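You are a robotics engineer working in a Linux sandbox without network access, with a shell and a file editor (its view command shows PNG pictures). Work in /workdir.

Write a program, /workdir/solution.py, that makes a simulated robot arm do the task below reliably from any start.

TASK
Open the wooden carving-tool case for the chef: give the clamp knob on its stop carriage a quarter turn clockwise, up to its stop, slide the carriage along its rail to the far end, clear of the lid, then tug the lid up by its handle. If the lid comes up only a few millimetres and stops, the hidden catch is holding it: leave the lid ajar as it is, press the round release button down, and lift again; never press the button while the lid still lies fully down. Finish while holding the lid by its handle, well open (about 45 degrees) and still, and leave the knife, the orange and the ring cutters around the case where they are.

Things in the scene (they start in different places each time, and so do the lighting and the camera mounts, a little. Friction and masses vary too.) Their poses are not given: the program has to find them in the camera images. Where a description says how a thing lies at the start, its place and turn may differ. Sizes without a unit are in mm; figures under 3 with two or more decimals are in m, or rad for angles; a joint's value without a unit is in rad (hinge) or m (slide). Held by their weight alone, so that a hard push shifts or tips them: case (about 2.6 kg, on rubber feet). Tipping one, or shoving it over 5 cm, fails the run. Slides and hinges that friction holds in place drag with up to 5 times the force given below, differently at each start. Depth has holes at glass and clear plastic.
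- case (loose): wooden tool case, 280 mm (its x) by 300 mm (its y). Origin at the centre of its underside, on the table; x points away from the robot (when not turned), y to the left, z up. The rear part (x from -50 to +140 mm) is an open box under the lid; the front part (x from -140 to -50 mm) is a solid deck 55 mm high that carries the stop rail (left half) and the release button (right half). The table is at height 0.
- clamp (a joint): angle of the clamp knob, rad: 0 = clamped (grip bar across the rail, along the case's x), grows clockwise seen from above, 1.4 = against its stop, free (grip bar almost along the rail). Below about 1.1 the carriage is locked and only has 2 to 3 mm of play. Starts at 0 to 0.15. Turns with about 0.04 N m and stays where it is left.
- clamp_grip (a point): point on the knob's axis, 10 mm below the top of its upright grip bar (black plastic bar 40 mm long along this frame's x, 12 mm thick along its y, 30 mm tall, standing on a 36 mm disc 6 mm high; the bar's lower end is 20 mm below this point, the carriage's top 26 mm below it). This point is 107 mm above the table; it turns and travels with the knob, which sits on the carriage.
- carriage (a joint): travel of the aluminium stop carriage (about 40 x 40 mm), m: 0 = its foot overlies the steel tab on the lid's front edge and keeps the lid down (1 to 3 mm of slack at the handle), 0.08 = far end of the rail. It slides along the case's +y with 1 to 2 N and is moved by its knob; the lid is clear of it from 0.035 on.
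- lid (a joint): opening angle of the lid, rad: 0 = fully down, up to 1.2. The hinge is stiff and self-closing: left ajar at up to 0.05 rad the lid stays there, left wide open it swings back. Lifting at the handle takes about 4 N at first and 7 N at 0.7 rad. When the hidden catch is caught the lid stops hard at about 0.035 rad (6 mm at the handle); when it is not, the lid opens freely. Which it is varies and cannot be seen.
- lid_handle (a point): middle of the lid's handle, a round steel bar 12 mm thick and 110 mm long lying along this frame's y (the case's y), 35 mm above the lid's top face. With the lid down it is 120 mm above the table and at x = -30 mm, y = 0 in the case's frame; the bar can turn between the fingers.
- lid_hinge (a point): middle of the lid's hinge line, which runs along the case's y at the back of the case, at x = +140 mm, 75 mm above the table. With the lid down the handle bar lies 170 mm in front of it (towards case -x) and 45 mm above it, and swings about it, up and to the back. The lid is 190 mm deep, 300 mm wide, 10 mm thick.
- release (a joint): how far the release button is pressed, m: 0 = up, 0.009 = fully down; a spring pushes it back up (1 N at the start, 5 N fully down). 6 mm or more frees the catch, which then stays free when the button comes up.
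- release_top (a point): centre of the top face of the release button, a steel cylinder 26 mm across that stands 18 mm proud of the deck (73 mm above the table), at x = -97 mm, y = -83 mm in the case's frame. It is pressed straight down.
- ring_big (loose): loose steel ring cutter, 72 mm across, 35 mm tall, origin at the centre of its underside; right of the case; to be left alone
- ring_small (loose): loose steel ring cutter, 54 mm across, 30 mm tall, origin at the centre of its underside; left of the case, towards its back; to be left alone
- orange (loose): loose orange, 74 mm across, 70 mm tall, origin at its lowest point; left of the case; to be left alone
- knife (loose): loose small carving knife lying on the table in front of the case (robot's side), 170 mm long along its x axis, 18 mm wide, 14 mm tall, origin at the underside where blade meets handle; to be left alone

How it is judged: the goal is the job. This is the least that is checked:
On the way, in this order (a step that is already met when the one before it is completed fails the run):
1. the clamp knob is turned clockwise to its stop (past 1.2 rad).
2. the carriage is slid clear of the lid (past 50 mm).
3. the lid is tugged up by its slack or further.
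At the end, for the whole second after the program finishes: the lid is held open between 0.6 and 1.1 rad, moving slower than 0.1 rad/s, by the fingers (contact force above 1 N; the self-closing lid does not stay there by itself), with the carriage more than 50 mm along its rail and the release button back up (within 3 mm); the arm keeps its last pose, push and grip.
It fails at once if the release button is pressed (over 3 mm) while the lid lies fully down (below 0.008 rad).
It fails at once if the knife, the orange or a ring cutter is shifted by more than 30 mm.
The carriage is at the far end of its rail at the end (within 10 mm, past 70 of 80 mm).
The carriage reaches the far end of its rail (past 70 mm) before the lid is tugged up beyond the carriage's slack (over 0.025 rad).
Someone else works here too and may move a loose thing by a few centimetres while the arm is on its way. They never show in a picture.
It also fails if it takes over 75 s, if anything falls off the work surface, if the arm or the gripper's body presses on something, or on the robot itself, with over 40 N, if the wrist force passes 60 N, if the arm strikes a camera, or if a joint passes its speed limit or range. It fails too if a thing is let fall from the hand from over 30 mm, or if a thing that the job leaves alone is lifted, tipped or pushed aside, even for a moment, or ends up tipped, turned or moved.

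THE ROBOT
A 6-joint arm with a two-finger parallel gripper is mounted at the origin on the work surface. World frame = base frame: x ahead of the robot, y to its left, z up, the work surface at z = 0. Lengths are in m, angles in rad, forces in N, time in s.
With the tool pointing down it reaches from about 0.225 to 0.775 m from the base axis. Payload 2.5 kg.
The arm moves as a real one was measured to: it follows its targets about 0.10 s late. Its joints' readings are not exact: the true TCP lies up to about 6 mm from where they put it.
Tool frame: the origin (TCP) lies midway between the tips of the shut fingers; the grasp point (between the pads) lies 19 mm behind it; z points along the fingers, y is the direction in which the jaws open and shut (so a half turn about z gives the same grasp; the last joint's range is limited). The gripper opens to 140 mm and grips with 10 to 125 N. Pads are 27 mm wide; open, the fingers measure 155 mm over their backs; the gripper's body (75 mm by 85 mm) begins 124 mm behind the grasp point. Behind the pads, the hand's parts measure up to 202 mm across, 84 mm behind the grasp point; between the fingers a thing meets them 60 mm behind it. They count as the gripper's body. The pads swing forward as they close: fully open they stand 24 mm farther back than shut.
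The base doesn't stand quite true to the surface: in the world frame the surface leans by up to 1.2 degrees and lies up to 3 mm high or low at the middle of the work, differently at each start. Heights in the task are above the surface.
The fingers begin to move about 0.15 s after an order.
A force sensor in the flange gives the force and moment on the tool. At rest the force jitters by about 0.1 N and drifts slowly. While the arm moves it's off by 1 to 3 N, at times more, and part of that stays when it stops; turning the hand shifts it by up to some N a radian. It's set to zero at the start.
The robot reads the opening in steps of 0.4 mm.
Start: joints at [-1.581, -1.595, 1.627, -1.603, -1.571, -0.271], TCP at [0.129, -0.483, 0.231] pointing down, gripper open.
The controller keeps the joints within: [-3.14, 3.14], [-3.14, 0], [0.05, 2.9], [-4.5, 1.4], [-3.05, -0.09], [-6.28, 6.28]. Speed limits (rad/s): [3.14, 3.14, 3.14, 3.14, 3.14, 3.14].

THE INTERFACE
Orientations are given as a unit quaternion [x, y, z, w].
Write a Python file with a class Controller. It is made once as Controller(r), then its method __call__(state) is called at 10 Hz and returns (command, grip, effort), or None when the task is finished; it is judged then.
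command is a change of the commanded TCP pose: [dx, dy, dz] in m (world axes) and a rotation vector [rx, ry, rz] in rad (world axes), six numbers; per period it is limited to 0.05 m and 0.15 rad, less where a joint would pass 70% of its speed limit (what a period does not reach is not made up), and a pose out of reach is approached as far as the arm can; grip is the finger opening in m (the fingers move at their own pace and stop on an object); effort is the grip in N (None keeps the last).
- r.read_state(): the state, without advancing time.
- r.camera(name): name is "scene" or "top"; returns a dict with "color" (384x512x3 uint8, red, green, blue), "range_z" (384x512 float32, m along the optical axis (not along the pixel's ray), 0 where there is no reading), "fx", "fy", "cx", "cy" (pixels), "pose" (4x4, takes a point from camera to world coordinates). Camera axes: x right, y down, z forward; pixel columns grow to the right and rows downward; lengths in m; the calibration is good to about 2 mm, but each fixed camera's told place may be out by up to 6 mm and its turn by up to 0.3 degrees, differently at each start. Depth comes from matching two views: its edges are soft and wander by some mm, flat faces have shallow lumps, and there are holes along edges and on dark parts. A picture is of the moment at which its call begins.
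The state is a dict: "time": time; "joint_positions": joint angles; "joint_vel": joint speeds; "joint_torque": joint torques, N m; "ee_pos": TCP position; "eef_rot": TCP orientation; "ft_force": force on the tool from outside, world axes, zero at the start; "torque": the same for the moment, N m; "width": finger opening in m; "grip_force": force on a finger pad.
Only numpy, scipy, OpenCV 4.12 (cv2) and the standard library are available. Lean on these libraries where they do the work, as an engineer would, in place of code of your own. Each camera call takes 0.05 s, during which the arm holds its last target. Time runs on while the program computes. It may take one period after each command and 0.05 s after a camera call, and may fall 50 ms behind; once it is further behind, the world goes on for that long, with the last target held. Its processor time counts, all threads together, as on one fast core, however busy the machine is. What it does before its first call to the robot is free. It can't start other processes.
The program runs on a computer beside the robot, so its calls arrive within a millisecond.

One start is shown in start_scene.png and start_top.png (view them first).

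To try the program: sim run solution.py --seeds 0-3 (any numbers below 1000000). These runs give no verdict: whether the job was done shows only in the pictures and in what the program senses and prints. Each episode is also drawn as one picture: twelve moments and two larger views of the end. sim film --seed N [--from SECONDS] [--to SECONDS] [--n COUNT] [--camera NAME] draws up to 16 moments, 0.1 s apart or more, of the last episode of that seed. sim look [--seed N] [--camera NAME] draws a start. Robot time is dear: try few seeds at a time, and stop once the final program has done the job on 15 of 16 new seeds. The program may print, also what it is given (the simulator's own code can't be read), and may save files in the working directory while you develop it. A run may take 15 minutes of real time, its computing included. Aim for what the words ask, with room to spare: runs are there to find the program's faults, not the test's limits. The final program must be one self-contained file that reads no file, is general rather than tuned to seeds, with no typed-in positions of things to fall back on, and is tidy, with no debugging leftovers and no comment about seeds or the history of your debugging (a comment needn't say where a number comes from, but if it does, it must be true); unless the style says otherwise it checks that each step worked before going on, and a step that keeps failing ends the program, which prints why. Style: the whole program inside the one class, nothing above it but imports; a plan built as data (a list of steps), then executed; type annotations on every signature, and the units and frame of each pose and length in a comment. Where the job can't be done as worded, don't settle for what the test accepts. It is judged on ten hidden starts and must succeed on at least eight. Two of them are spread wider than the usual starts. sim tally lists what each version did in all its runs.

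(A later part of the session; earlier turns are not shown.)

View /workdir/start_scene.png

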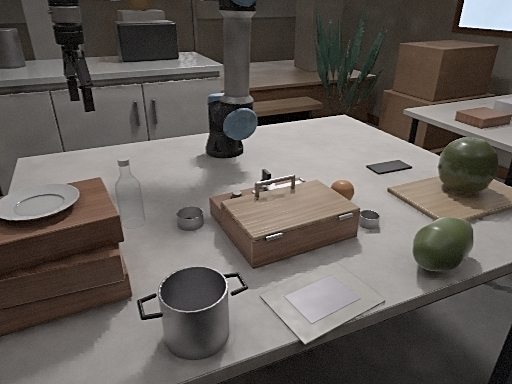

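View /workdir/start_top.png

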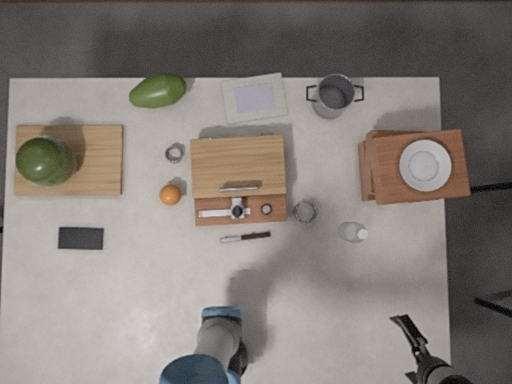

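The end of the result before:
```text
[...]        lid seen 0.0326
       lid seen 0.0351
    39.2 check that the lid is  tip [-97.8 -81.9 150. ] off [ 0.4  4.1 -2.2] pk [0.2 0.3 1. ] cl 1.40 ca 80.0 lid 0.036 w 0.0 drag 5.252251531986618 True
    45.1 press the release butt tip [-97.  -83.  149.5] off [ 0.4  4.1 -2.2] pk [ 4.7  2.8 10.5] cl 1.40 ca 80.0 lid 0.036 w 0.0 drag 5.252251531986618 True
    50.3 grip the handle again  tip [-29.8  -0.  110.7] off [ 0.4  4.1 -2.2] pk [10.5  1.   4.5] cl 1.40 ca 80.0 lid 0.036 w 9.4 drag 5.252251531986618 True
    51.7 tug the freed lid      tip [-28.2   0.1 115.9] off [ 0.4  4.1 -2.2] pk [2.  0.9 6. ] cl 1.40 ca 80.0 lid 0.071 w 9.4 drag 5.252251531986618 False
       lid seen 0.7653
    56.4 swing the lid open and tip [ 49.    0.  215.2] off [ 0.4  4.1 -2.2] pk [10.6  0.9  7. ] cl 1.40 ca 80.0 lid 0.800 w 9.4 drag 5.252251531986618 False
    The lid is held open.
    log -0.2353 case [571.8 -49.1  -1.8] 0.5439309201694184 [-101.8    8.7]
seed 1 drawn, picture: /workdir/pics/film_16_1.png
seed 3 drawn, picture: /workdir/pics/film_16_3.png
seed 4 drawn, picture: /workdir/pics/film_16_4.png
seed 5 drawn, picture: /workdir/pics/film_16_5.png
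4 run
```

```bash
cd /workdir; awk '$1>17.3 && $1<18.8 || $1>21.4 && $1<28 || $1>33.2 && $1<37.3 || $1>41 && $1<44.2' logs/-0.2353.txt | cut -c1-150
```

View /workdir/pics/film_16_5.png

```text
17.36 grip the kno tip [-101.7   10.    96. ] F [-0.4  2.3  1.8] cmd [-101.8   11.7   96. ] Mz -0.01 h -0.001 w 18.1 g 1.1
17.46 grip the kno tip [-101.8   11.4   96. ] F [ 0.   0.  -0.3] cmd [-101.8   11.7   96. ] Mz 0.01 h -0.001 w 18.1 g 0.0
17.56 grip the kno tip [-101.8   11.7   96. ] F [ 0.  -0.1 -0.3] cmd [-101.8   11.7   96. ] Mz 0.02 h -0.001 w 18.1 g 0.0
17.66 grip the kno tip [-101.8   11.8   96. ] F [ 0.  -0.1 -0.4] cmd [-101.8   11.7   96. ] Mz 0.02 h -0.001 w 15.9 g 0.0
17.76 grip the kno tip [-101.8   11.9   96. ] F [-0.2  2.2  0. ] cmd [-101.8   11.7   96. ] Mz -0.02 h -0.001 w 14.0 g 1.1
17.86 grip the kno tip [-101.7   12.3   96. ] F [-0.9  4.9  2.1] cmd [-101.8   11.7   96. ] Mz -0.08 h -0.000 w 12.1 g 6.2
17.96 grip the kno tip [-101.7   12.4   96.1] F [-1.7  5.3  3.6] cmd [-101.8   12.1   96. ] Mz -0.09 h -0.000 w 11.0 g 23.5
18.06 grip the kno tip [-101.7   12.4   96.1] F [-1.9  4.6  4.5] cmd [-101.8   12.4   96. ] Mz -0.10 h -0.000 w 10.2 g 39.5
18.16 grip the kno tip [-101.7   12.5   96.1] F [-1.6  2.9  3.7] cmd [-101.8   12.7   96. ] Mz -0.09 h -0.001 w 10.2 g 39.4
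18.26 grip the kno tip [-101.7   12.6   96.2] F [-1.5  1.5  3.3] cmd [-101.8   12.8   96. ] Mz -0.10 h -0.001 w 10.2 g 39.4
18.36 grip the kno tip [-101.7   12.7   96.2] F [-1.3  0.6  2.7] cmd [-101.8   12.8   96. ] Mz -0.07 h -0.001 w 10.2 g 39.4
18.46 turn the kno tip [-101.7    8.7   96.2] F [-1.3  0.2  2.7] cmd [-101.9    8.8   96.1] Mz -0.08 h -0.001 w 10.2 g 39.4
18.56 turn the kno tip [-101.7    8.7   96.2] F [-1.  -0.1  2.1] cmd [-101.9    8.8   96.1] Mz 0.14 h -0.013 w 10.2 g 39.3
18.66 turn the kno tip [-101.8    8.8   96.2] F [-0.1 -0.3  0.6] cmd [-101.9    8.8   96.2] Mz 0.13 h -0.052 w 10.2 g 39.2
18.76 turn the kno tip [-101.8    8.8   96.2] F [ 0.5 -0.4  0.1] cmd [-101.9    8.8   96.2] Mz 0.11 h -0.096 w 10.2 g 39.2
21.46 turn the kno tip [-101.5    9.4   96.2] F [ 0.5  0.2 -0.5] cmd [-101.4    9.4   96.2] Mz -0.05 h -1.311 w 10.2 g 39.1
21.56 turn the kno tip [-101.5    9.4   96.2] F [ 0.3  0.1 -0.2] cmd [-101.4    9.5   96.2] Mz -0.06 h -1.347 w 10.2 g 39.1
21.66 turn the kno tip [-101.5    9.4   96.2] F [ 0.1  0.1 -0. ] cmd [-101.4    9.5   96.2] Mz -0.06 h -1.367 w 10.2 g 39.1
21.76 turn the kno tip [-101.4    9.4   96.2] F [0.1 0.2 0.1] cmd [-101.4    9.5   96.2] Mz 0.04 h -1.382 w 10.2 g 39.2
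21.86 turn the kno tip [-101.4    9.4   96.2] F [-0.   0.1  0.1] cmd [-101.4    9.5   96.2] Mz 0.31 h -1.397 w 10.2 g 39.3
21.96 turn the kno tip [-101.4    9.5   96.2] F [0.1 0.1 0.1] cmd [-101.4    9.5   96.2] Mz 0.57 h -1.412 w 10.2 g 39.5
22.06 turn the kno tip [-101.4    9.5   96.2] F [0.1 0.1 0. ] cmd [-101.4    9.5   96.3] Mz 0.71 h -1.420 w 10.2 g 39.8
22.16 turn the kno tip [-101.4    9.5   96.2] F [ 0.1 -0.  -0.2] cmd [-101.4    9.5   96.2] Mz 0.60 h -1.416 w 10.2 g 39.5
22.26 turn the kno tip [-101.4    9.5   96.2] F [-0.  -0.1  0.1] cmd [-101.4    9.5   96.2] Mz 0.44 h -1.408 w 10.2 g 39.3
22.36 turn the kno tip [-101.4    9.5   96.2] F [-0.  -0.1  0.1] cmd [-101.4    9.5   96.2] Mz 0.28 h -1.400 w 10.2 g 39.3
22.46 slide the ca tip [-101.9    9.4   96.2] F [-0.  -0.   0.3] cmd [-101.8    9.9   96.3] Mz 0.15 h -1.395 w 10.2 g 39.2
22.56 slide the ca tip [-101.9    9.4   96.2] F [ 0.  -1.1 -0.4] cmd [-101.8   10.9   96.2] Mz 0.15 h -1.394 w 10.2 g 39.2
22.66 slide the ca tip [-101.9    9.7   96.3] F [ 0.4 -4.4 -1.7] cmd [-101.8   12.4   96.2] Mz 0.14 h -1.394 w 10.2 g 39.1
22.76 slide the ca tip [-101.9   10.6   96.2] F [ 0.1 -4.3 -0.9] cmd [-101.8   14.4   96.2] Mz 0.16 h -1.394 w 10.2 g 39.1
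22.86 slide the ca tip [-101.9   12.1   96.2] F [-0.3 -4.4 -0.8] cmd [-101.8   16.9   96.1] Mz 0.14 h -1.394 w 10.2 g 39.2
22.96 slide the ca tip [-101.9   14.1   96.2] F [-0.6 -4.4 -0.2] cmd [-101.9   19.4   96.1] Mz 0.17 h -1.394 w 10.2 g 39.2
23.06 slide the ca tip [-101.9   16.6   96.2] F [-0.7 -4.4 -0.4] cmd [-101.9   21.9   96.1] Mz 0.15 h -1.394 w 10.2 g 39.2
23.16 slide the ca tip [-101.9   19.    96.2] F [-0.6 -4.4 -0.1] cmd [-101.9   24.4   96.1] Mz 0.14 h -1.394 w 10.2 g 39.2
23.26 slide the ca tip [-102.    21.5   96.2] F [-0.4 -4.4  0.2] cmd [-102.    26.9   96.1] Mz 0.16 h -1.394 w 10.2 g 39.2
23.36 slide the ca tip [-102.    24.    96.2] F [-0.3 -4.4  0.4] cmd [-102.    29.4   96.1] Mz 0.15 h -1.394 w 10.2 g 39.2
23.46 slide the ca tip [-102.    26.5   96.2] F [-0.3 -4.4  0. ] cmd [-102.    31.9   96.1] Mz 0.16 h -1.394 w 10.2 g 39.2
23.56 slide the ca tip [-102.    29.    96.2] F [-0.2 -4.5 -0.4] cmd [-102.    34.4   96.1] Mz 0.16 h -1.394 w 10.2 g 39.2
23.66 slide the ca tip [-102.    31.6   96.2] F [-0.3 -4.5 -0.6] cmd [-102.    36.9   96.1] Mz 0.15 h -1.394 w 10.2 g 39.2
23.76 slide the ca tip [-102.1   34.1   96.2] F [-0.3 -4.5 -0.1] cmd [-102.1   39.4   96.1] Mz 0.13 h -1.394 w 10.2 g 39.2
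23.86 slide the ca tip [-102.1   36.5   96.2] F [-0.4 -4.5  0.2] cmd [-102.1   41.9   96.1] Mz 0.15 h -1.394 w 10.2 g 39.3
23.96 slide the ca tip [-102.1   39.    96.2] F [-0.4 -4.5  0.6] cmd [-102.1   44.4   96.1] Mz 0.15 h -1.394 w 10.2 g 39.3
24.06 slide the ca tip [-102.1   41.5   96.2] F [-0.3 -4.5  0.2] cmd [-102.1   46.9   96.1] Mz 0.14 h -1.394 w 10.2 g 39.3
24.16 slide the ca tip [-102.1   44.1   96.2] F [-0.2 -4.4 -0.1] cmd [-102.2   49.4   96.1] Mz 0.15 h -1.394 w 10.2 g 39.2
24.26 slide the ca tip [-102.2   46.6   96.2] F [-0.1 -4.5 -0.1] cmd [-102.2   51.9   96.1] Mz 0.13 h -1.394 w 10.2 g 39.2
24.36 slide the ca tip [-102.2   49.    96.2] F [-0.3 -4.4 -0.2] cmd [-102.2   54.4   96.1] Mz 0.17 h -1.394 w 10.2 g 39.2
24.46 slide the ca tip [-102.2   51.5   96.2] F [-0.3 -4.4 -0. ] cmd [-102.2   56.9   96.1] Mz 0.17 h -1.394 w 10.2 g 39.2
24.56 slide the ca tip [-102.2   54.    96.2] F [-0.3 -4.4 -0.1] cmd [-102.2   59.4   96.1] Mz 0.15 h -1.394 w 10.2 g 39.3
24.66 slide the ca tip [-102.2   56.5   96.2] F [-0.3 -4.5  0.2] cmd [-102.3   61.9   96.1] Mz 0.15 h -1.394 w 10.2 g 39.3
24.76 slide the ca tip [-102.2   59.    96.2] F [-0.3 -4.4 -0.1] cmd [-102.3   64.4   96.1] Mz 0.14 h -1.394 w 10.2 g 39.3
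24.86 slide the ca tip [-102.3   61.6   96.2] F [-0.2 -4.5  0.1] cmd [-102.3   66.9   96.1] Mz 0.14 h -1.394 w 10.2 g 39.3
24.96 slide the ca tip [-102.3   64.    96.2] F [-0.3 -4.5  0.5] cmd [-102.3   69.4   96.1] Mz 0.15 h -1.394 w 10.2 g 39.3
25.06 slide the ca tip [-102.3   66.6   96.2] F [-0.2 -4.4 -0.1] cmd [-102.3   71.9   96.1] Mz 0.14 h -1.394 w 10.2 g 39.3
25.16 slide the ca tip [-102.3   69.1   96.2] F [-0.2 -4.5  0.1] cmd [-102.3   74.4   96.1] Mz 0.14 h -1.394 w 10.2 g 39.2
25.26 slide the ca tip [-102.3   71.6   96.2] F [-0.3 -4.5  0.1] cmd [-102.4   76.9   96.1] Mz 0.15 h -1.394 w 10.2 g 39.3
25.36 slide the ca tip [-102.4   74.1   96.2] F [-0.3 -4.5  0.3] cmd [-102.4   79.4   96.2] Mz 0.15 h -1.394 w 10.2 g 39.2
25.46 slide the ca tip [-102.4   76.6   96.2] F [-0.2 -4.5  0. ] cmd [-102.4   81.9   96.2] Mz 0.14 h -1.394 w 10.2 g 39.2
25.56 slide the ca tip [-102.4   79.1   96.2] F [-0.2 -4.5  0.2] cmd [-102.4   82.5   96.2] Mz 0.15 h -1.394 w 10.2 g 39.2
25.66 slide the ca tip [-102.4   81.1   96.2] F [-0.1 -4.3  0.2] cmd [-102.4   83.1   96.2] Mz 0.13 h -1.394 w 10.2 g 39.2
25.76 slide the ca tip [-102.4   81.9   96.2] F [-0.1 -4.4  0.1] cmd [-102.4   83.7   96.2] Mz 0.15 h -1.394 w 10.2 g 39.2
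25.86 slide the ca tip [-102.4   82.6   96.2] F [-0.  -4.4  0.2] cmd [-102.4   84.3   96.2] Mz 0.15 h -1.394 w 10.2 g 39.2
25.96 slide the ca tip [-102.4   83.2   96.2] F [ 0.  -4.4 -0.3] cmd [-102.4   84.9   96.2] Mz 0.14 h -1.394 w 10.2 g 39.2
26.06 slide the ca tip [-102.4   83.8   96.2] F [ 0.  -4.4  0.2] cmd [-102.4   85.5   96.2] Mz 0.14 h -1.394 w 10.2 g 39.2
26.16 slide the ca tip [-102.4   84.4   96.2] F [-0.1 -4.4  0. ] cmd [-102.4   86.1   96.2] Mz 0.14 h -1.394 w 10.2 g 39.2
26.26 slide the ca tip [-102.4   85.    96.2] F [-0.1 -4.4 -0. ] cmd [-102.4   86.7   96.2] Mz 0.15 h -1.394 w 10.2 g 39.2
26.36 slide the ca tip [-102.5   85.5   96.2] F [-0.  -4.4 -0.2] cmd [-102.4   87.3   96.2] Mz 0.15 h -1.394 w 10.2 g 39.2
26.46 slide the ca tip [-102.5   86.1   96.2] F [-0.  -4.3 -0.2] cmd [-102.4   87.9   96.2] Mz 0.14 h -1.394 w 10.2 g 39.2
26.56 slide the ca tip [-102.5   86.8   96.2] F [-0.1 -4.4  0. ] cmd [-102.5   88.5   96.2] Mz 0.15 h -1.394 w 10.2 g 39.2
26.66 slide the ca tip [-102.5   87.4   96.2] F [-0.1 -4.4  0.2] cmd [-102.5   89.1   96.2] Mz 0.14 h -1.394 w 10.2 g 39.2
26.76 slide the ca tip [-102.5   88.    96.2] F [-0.1 -4.4  0. ] cmd [-102.5   89.7   96.2] Mz 0.14 h -1.394 w 10.2 g 39.2
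26.86 slide the ca tip [-102.5   88.6   96.2] F [-0.1 -4.4 -0.2] cmd [-102.5   90.3   96.2] Mz 0.16 h -1.394 w 10.2 g 39.2
26.96 slide the ca tip [-102.5   89.1   96.2] F [-0.  -4.4  0. ] cmd [-102.5   90.9   96.2] Mz 0.15 h -1.394 w 10.2 g 39.2
27.06 slide the ca tip [-102.5   89.5   96.2] F [ 0.1 -7.6 -0.9] cmd [-102.5   91.5   96.1] Mz 0.14 h -1.394 w 10.2 g 39.1
27.16 slide the ca tip [-102.4   89.9   96.2] F [ 0.8 -7.9 -1.1] cmd [-102.4   92.1   96.1] Mz 0.11 h -1.394 w 10.2 g 39.1
27.26 slide the ca tip [-102.4   90.5   96.2] F [ 0.9 -8.2 -1. ] cmd [-102.4   92.7   96.1] Mz 0.08 h -1.394 w 10.2 g 39.1
27.36 slide the ca tip [-102.3   91.    96.2] F [ 0.9 -8.4 -0.9] cmd [-102.3   93.3   96. ] Mz 0.04 h -1.394 w 10.2 g 39.1
27.46 let go of th tip [-102.2   91.6   96.2] F [ 0.8 -8.6 -0.5] cmd [-102.3   92.3   96. ] Mz 0.03 h -1.394 w 10.2 g 39.2
27.56 let go of th tip [-102.2   91.8   96.2] F [ 0.7 -7.5  0.2] cmd [-102.3   92.3   96. ] Mz 0.02 h -1.394 w 10.2 g 39.2
27.66 let go of th tip [-102.3   92.1   96.1] F [0.5 0.6 0.1] cmd [-102.3   92.3   96. ] Mz -0.18 h -1.394 w 20.0 g 0.0
27.76 let go of th tip [-102.3   92.3   96. ] F [ 0.5  0.5 -0.2] cmd [-102.3   92.3   96. ] Mz -0.17 h -1.394 w 34.0 g 0.0
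27.86 let go of th tip [-102.3   92.3   96. ] F [ 0.5  0.5 -0.2] cmd [-102.3   92.3   97.7] Mz -0.16 h -1.394 w 34.0 g 0.0
27.96 let go of th tip [-102.4   92.3   96.4] F [ 0.5  0.5 -0.3] cmd [-102.3   92.3  102.4] Mz -0.18 h -1.394 w 34.0 g 0.0
33.26 grip the han tip [-30.   0. 105.] F [ 0. -0. -0.] cmd [-30.   0. 105.] Mz 0.00 h -1.565 w 21.9 g 0.0
33.36 grip the han tip [-30.  -0. 105.] F [ 0.  -0.  -0.2] cmd [-30.   0. 105.] Mz 0.00 h -1.565 w 20.0 g 0.0
33.46 grip the han tip [-30.   0. 105.] F [-0. -0. -0.] cmd [-30.   0. 105.] Mz 0.01 h -1.565 w 18.1 g 0.0
33.56 grip the han tip [-30.  -0. 105.] F [-0. -0.  0.] cmd [-30.   0. 105.] Mz 0.01 h -1.565 w 15.9 g 0.0
33.66 grip the han tip [-30.3   0.  104.9] F [-4.2  0.2  2.5] cmd [-30.   0. 105.] Mz 0.01 h -1.565 w 14.0 g 2.0
33.76 grip the han tip [-30.9  -0.  104.9] F [-10.7   0.7   7.3] cmd [-30.   0. 105.] Mz 0.04 h -1.565 w 12.1 g 5.4
33.86 grip the han tip [-31.    0.  104.9] F [-11.2   0.7   7.1] cmd [-30.   0. 105.] Mz 0.10 h -1.565 w 11.3 g 10.4
33.96 grip the han tip [-31.   0. 105.] F [-12.5   0.8   9.2] cmd [-30.9  -0.  105. ] Mz 0.23 h -1.564 w 9.4 g 39.0
34.06 grip the han tip [-31.1  -0.1 105. ] F [-9.6  0.5  7.7] cmd [-31.6  -0.  105. ] Mz 0.25 h -1.564 w 9.4 g 38.9
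34.16 grip the han tip [-31.3  -0.1 105.1] F [-3.5 -0.   3.3] cmd [-31.8  -0.  105. ] Mz 0.26 h -1.564 w 9.4 g 38.9
34.26 grip the han tip [-31.5  -0.  105.1] F [ 0.7 -0.3  0.5] cmd [-31.8  -0.  105. ] Mz 0.27 h -1.564 w 9.4 g 38.9
34.36 grip the han tip [-31.5  -0.  105.1] F [ 1.9 -0.3 -0.2] cmd [-31.6  -0.  105. ] Mz 0.27 h -1.564 w 9.4 g 38.9
34.46 tug the lid tip [-31.5  -0.  105.1] F [ 1.4 -0.3  0.1] cmd [-31.3  -0.  105.4] Mz 0.27 h -1.564 w 9.4 g 38.9
34.56 tug the lid tip [-31.5   0.  105.2] F [ 0.7 -0.2 -0.8] cmd [-31.2  -0.  105.8] Mz 0.26 h -1.564 w 9.4 g 38.8
34.66 tug the lid tip [-31.5   0.  105.3] F [ 0.6 -0.4 -4.4] cmd [-30.9  -0.  106.2] Mz 0.27 h -1.564 w 9.4 g 38.8
34.76 tug the lid tip [-31.4   0.  105.5] F [-0.1 -0.5 -4.5] cmd [-30.7  -0.  106.6] Mz 0.28 h -1.564 w 9.4 g 38.8
34.86 tug the lid tip [-31.3   0.1 105.9] F [-0.8 -0.5 -4.6] cmd [-30.6  -0.  107. ] Mz 0.28 h -1.564 w 9.4 g 38.9
34.96 tug the lid tip [-31.2   0.1 106.2] F [-1.3 -0.5 -4.5] cmd [-30.5  -0.  107.4] Mz 0.28 h -1.564 w 9.4 g 38.9
35.06 tug the lid tip [-31.    0.  106.6] F [-1.5 -0.5 -4.7] cmd [-30.4  -0.  107.9] Mz 0.29 h -1.564 w 9.4 g 38.9
35.16 tug the lid tip [-30.9   0.  107. ] F [-1.5 -0.5 -5. ] cmd [-30.2  -0.  108.3] Mz 0.27 h -1.564 w 9.4 g 38.9
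35.26 tug the lid tip [-30.8   0.  107.4] F [-1.5 -0.6 -4.9] cmd [-30.1  -0.  108.7] Mz 0.27 h -1.564 w 9.4 g 38.9
35.36 tug the lid tip [-30.7   0.  107.8] F [-1.5 -0.6 -5.3] cmd [-30.   -0.  109.1] Mz 0.27 h -1.564 w 9.4 g 38.8
35.46 tug the lid tip [-30.6   0.1 108.3] F [-1.5 -0.6 -5.4] cmd [-29.9  -0.  109.6] Mz 0.28 h -1.564 w 9.4 g 38.8
35.56 tug the lid tip [-30.5   0.  108.7] F [-1.6 -0.5 -5.3] cmd [-29.7  -0.  110. ] Mz 0.28 h -1.564 w 9.4 g 38.8
35.66 tug the lid tip [-30.4   0.1 109.1] F [-1.6 -0.6 -5.6] cmd [-29.6  -0.  110.4] Mz 0.28 h -1.564 w 9.4 g 38.8
35.76 tug the lid tip [-30.3   0.1 109.5] F [-1.7 -0.6 -5.8] cmd [-29.5  -0.  110.8] Mz 0.29 h -1.564 w 9.4 g 38.8
35.86 tug the lid tip [-30.1   0.  109.9] F [-1.8 -0.6 -6.2] cmd [-29.4  -0.  111.2] Mz 0.29 h -1.564 w 9.4 g 38.8
35.96 tug the lid tip [-30.    0.1 110.3] F [-1.8 -0.7 -5.9] cmd [-29.2  -0.  111.7] Mz 0.29 h -1.564 w 9.4 g 38.8
36.06 tug the lid tip [-29.9   0.1 110.7] F [-1.9 -0.6 -6.3] cmd [-29.1  -0.  112.1] Mz 0.28 h -1.564 w 9.4 g 38.8
36.16 tug the lid tip [-29.8   0.1 111. ] F [-1.  -1.  -9.5] cmd [-28.8  -0.  112.5] Mz 0.27 h -1.565 w 9.4 g 38.8
36.26 tug the lid tip [-29.8   0.1 111.2] F [ -0.5  -1.4 -12.3] cmd [-28.8  -0.  111.2] Mz 0.28 h -1.565 w 9.4 g 38.7
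36.36 tug the lid tip [-29.7   0.  111.1] F [-3.4 -0.8 -6.4] cmd [-28.8  -0.  111.2] Mz 0.28 h -1.565 w 9.4 g 39.4
36.46 leave the li tip [-29.7   0.  110.8] F [-6.5 -0.1 -0.5] cmd [-28.8  -0.  111.2] Mz 0.26 h -1.565 w 9.4 g 39.9
36.56 leave the li tip [-29.7   0.  110.8] F [-6.7 -0.1 -0.2] cmd [-28.8  -0.  111.2] Mz 0.27 h -1.564 w 9.4 g 39.9
36.66 leave the li tip [-29.2   0.  110.9] F [ 0.2  0.1 -0.5] cmd [-28.8  -0.  111.2] Mz -0.00 h -1.565 w 19.3 g 0.0
36.76 leave the li tip [-28.9  -0.  111.2] F [-0.1  0.  -0.5] cmd [-28.8  -0.  111.2] Mz -0.00 h -1.565 w 34.0 g 0.0
36.86 leave the li tip [-28.9  -0.  111.2] F [-0.1 -0.  -0.8] cmd [-28.8  -0.  113.1] Mz 0.01 h -1.565 w 34.0 g 0.0
36.96 leave the li tip [-28.9   0.  111.6] F [-0.1 -0.  -1.1] cmd [-28.8  -0.  118.5] Mz 0.00 h -1.565 w 34.0 g 0.0
37.06 leave the li tip [-29.    0.  114.1] F [-0.1  0.  -1.5] cmd [-28.8  -0.  126.3] Mz 0.01 h -1.565 w 34.0 g 0.0
37.16 leave the li tip [-28.9   0.  119.6] F [-0.1 -0.  -1.4] cmd [-28.8  -0.  134.9] Mz 0.01 h -1.565 w 34.0 g 0.0
37.26 leave the li tip [-28.9  -0.  127.3] F [-0.1  0.   0. ] cmd [-28.8  -0.  142.7] Mz 0.01 h -1.565 w 34.0 g 0.0
41.06 press the re tip [-97.  -83.   77.1] F [-0.  -0.1  0.8] cmd [-97. -83.  77.] Mz -0.01 h -1.575 w 0.0 g 0.0
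41.16 press the re tip [-97. -83.  77.] F [-0.  0.  0.] cmd [-97.  -83.   76.4] Mz 0.00 h -1.575 w 0.0 g 0.0
41.26 press the re tip [-97.  -83.   76.8] F [ 0.  -0.  -0.1] cmd [-97.  -83.   75.8] Mz 0.01 h -1.575 w 0.0 g 0.0
41.36 press the re tip [-97.  -83.   76.3] F [-0.   0.  -0.2] cmd [-97.  -83.   75.2] Mz 0.01 h -1.575 w 0.0 g 0.0
41.46 press the re tip [-97.  -83.   75.7] F [-0.   0.  -0.1] cmd [-97.  -83.   74.6] Mz 0.00 h -1.575 w 0.0 g 0.0
41.56 press the re tip [-97.  -83.   75.1] F [-0.  -0.  -0.4] cmd [-97. -83.  74.] Mz 0.00 h -1.575 w 0.0 g 0.0
41.66 press the re tip [-97.  -83.   74.5] F [-0.   0.  -0.7] cmd [-97.  -83.   73.4] Mz 0.01 h -1.575 w 0.0 g 0.0
41.76 press the re tip [-97.  -83.   73.9] F [-0.   0.  -0.1] cmd [-97.  -83.   72.8] Mz -0.01 h -1.575 w 0.0 g 0.0
41.86 press the re tip [-97.  -83.   73.3] F [-0.1  0.1  0.3] cmd [-97.  -83.   72.2] Mz 0.02 h -1.575 w 0.0 g 0.3
41.96 press the re tip [-97.  -83.   72.8] F [-0.3  0.2  0.3] cmd [-97.  -83.   71.6] Mz 0.02 h -1.575 w 0.0 g 0.4
42.06 press the re tip [-97.  -83.   72.2] F [-1.   0.6  2. ] cmd [-97. -83.  71.] Mz 0.02 h -1.575 w 0.0 g 1.2
42.16 press the re tip [-97.  -83.   71.6] F [-1.1  0.6  2.3] cmd [-97.  -83.   70.4] Mz 0.02 h -1.575 w 0.0 g 1.3
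42.26 press the re tip [-97.  -83.   71.1] F [-1.2  0.7  2.4] cmd [-97.  -83.   69.8] Mz 0.02 h -1.575 w 0.0 g 1.4
42.36 press the re tip [-97.  -83.   70.5] F [-1.2  0.7  2.3] cmd [-97.  -83.   69.2] Mz -0.00 h -1.575 w 0.0 g 1.4
42.46 press the re tip [-97.  -83.   69.9] F [-1.3  0.8  2.1] cmd [-97.  -83.   68.6] Mz 0.01 h -1.575 w 0.0 g 1.5
42.56 press the re tip [-97.  -83.   69.3] F [-1.4  0.8  2.9] cmd [-97. -83.  68.] Mz 0.01 h -1.575 w 0.0 g 1.6
42.66 press the re tip [-97.  -83.   68.7] F [-1.5  0.9  3. ] cmd [-97.  -83.   67.4] Mz 0.02 h -1.575 w 0.0 g 1.7
42.76 press the re tip [-97.  -83.   68.1] F [-1.6  1.   3.4] cmd [-97.  -83.   66.8] Mz 0.03 h -1.575 w 0.0 g 1.8
42.86 press the re tip [-97.  -83.   67.5] F [-1.8  1.   3.3] cmd [-97.  -83.   66.2] Mz 0.03 h -1.575 w 0.0 g 1.9
42.96 press the re tip [-97.  -83.   66.9] F [-1.9  1.1  3.6] cmd [-97.  -83.   65.6] Mz 0.01 h -1.575 w 0.0 g 2.1
43.06 press the re tip [-97.  -83.   66.3] F [-2.   1.1  3.6] cmd [-97. -83.  65.] Mz 0.03 h -1.575 w 0.0 g 2.2
43.16 press the re tip [-97.  -83.   65.7] F [-2.1  1.2  3.8] cmd [-97.  -83.   64.4] Mz 0.03 h -1.575 w 0.0 g 2.3
43.26 press the re tip [-97.  -83.   65.2] F [-2.8  1.7  6.3] cmd [-97.  -83.   63.8] Mz 0.01 h -1.575 w 0.0 g 3.3
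43.36 press the re tip [-97.  -83.   64.7] F [-3.8  2.3  8.7] cmd [-97.  -83.   63.8] Mz 0.03 h -1.575 w 0.0 g 4.6
43.46 press the re tip [-96.9 -83.   64.3] F [-4.5  2.7 10.1] cmd [-97.  -83.   63.8] Mz 0.02 h -1.575 w 0.0 g 5.4
43.56 press the re tip [-96.9 -83.   64.3] F [-4.7  2.8 10.5] cmd [-97. -83.  65.] Mz 0.02 h -1.575 w 0.0 g 5.5
43.66 press the re tip [-97.  -83.   64.5] F [-3.8  2.2  7.6] cmd [-97.  -83.   68.7] Mz 0.02 h -1.575 w 0.0 g 4.1
43.76 press the re tip [-97. -83.  66.] F [-1.7  0.8  2.6] cmd [-97.  -83.   74.6] Mz 0.02 h -1.575 w 0.0 g 1.9
43.86 press the re tip [-97.1 -83.   69.8] F [-0.9  0.1  1. ] cmd [-97.  -83.   82.3] Mz 0.01 h -1.575 w 0.0 g 1.0
43.96 press the re tip [-97.1 -83.   75.7] F [-0.2  0.  -1.1] cmd [-97.  -83.   91.5] Mz 0.03 h -1.575 w 0.0 g 0.0
44.06 press the re tip [-97.  -83.   83.5] F [-0.1 -0.  -1.3] cmd [-97.  -83.  101.5] Mz 0.01 h -1.575 w 0.0 g 0.0
44.16 press the re tip [-97.  -83.   92.7] F [-0.2 -0.1 -1.3] cmd [-97.  -83.  111.8] Mz 0.02 h -1.575 w 0.0 g 0.0
```

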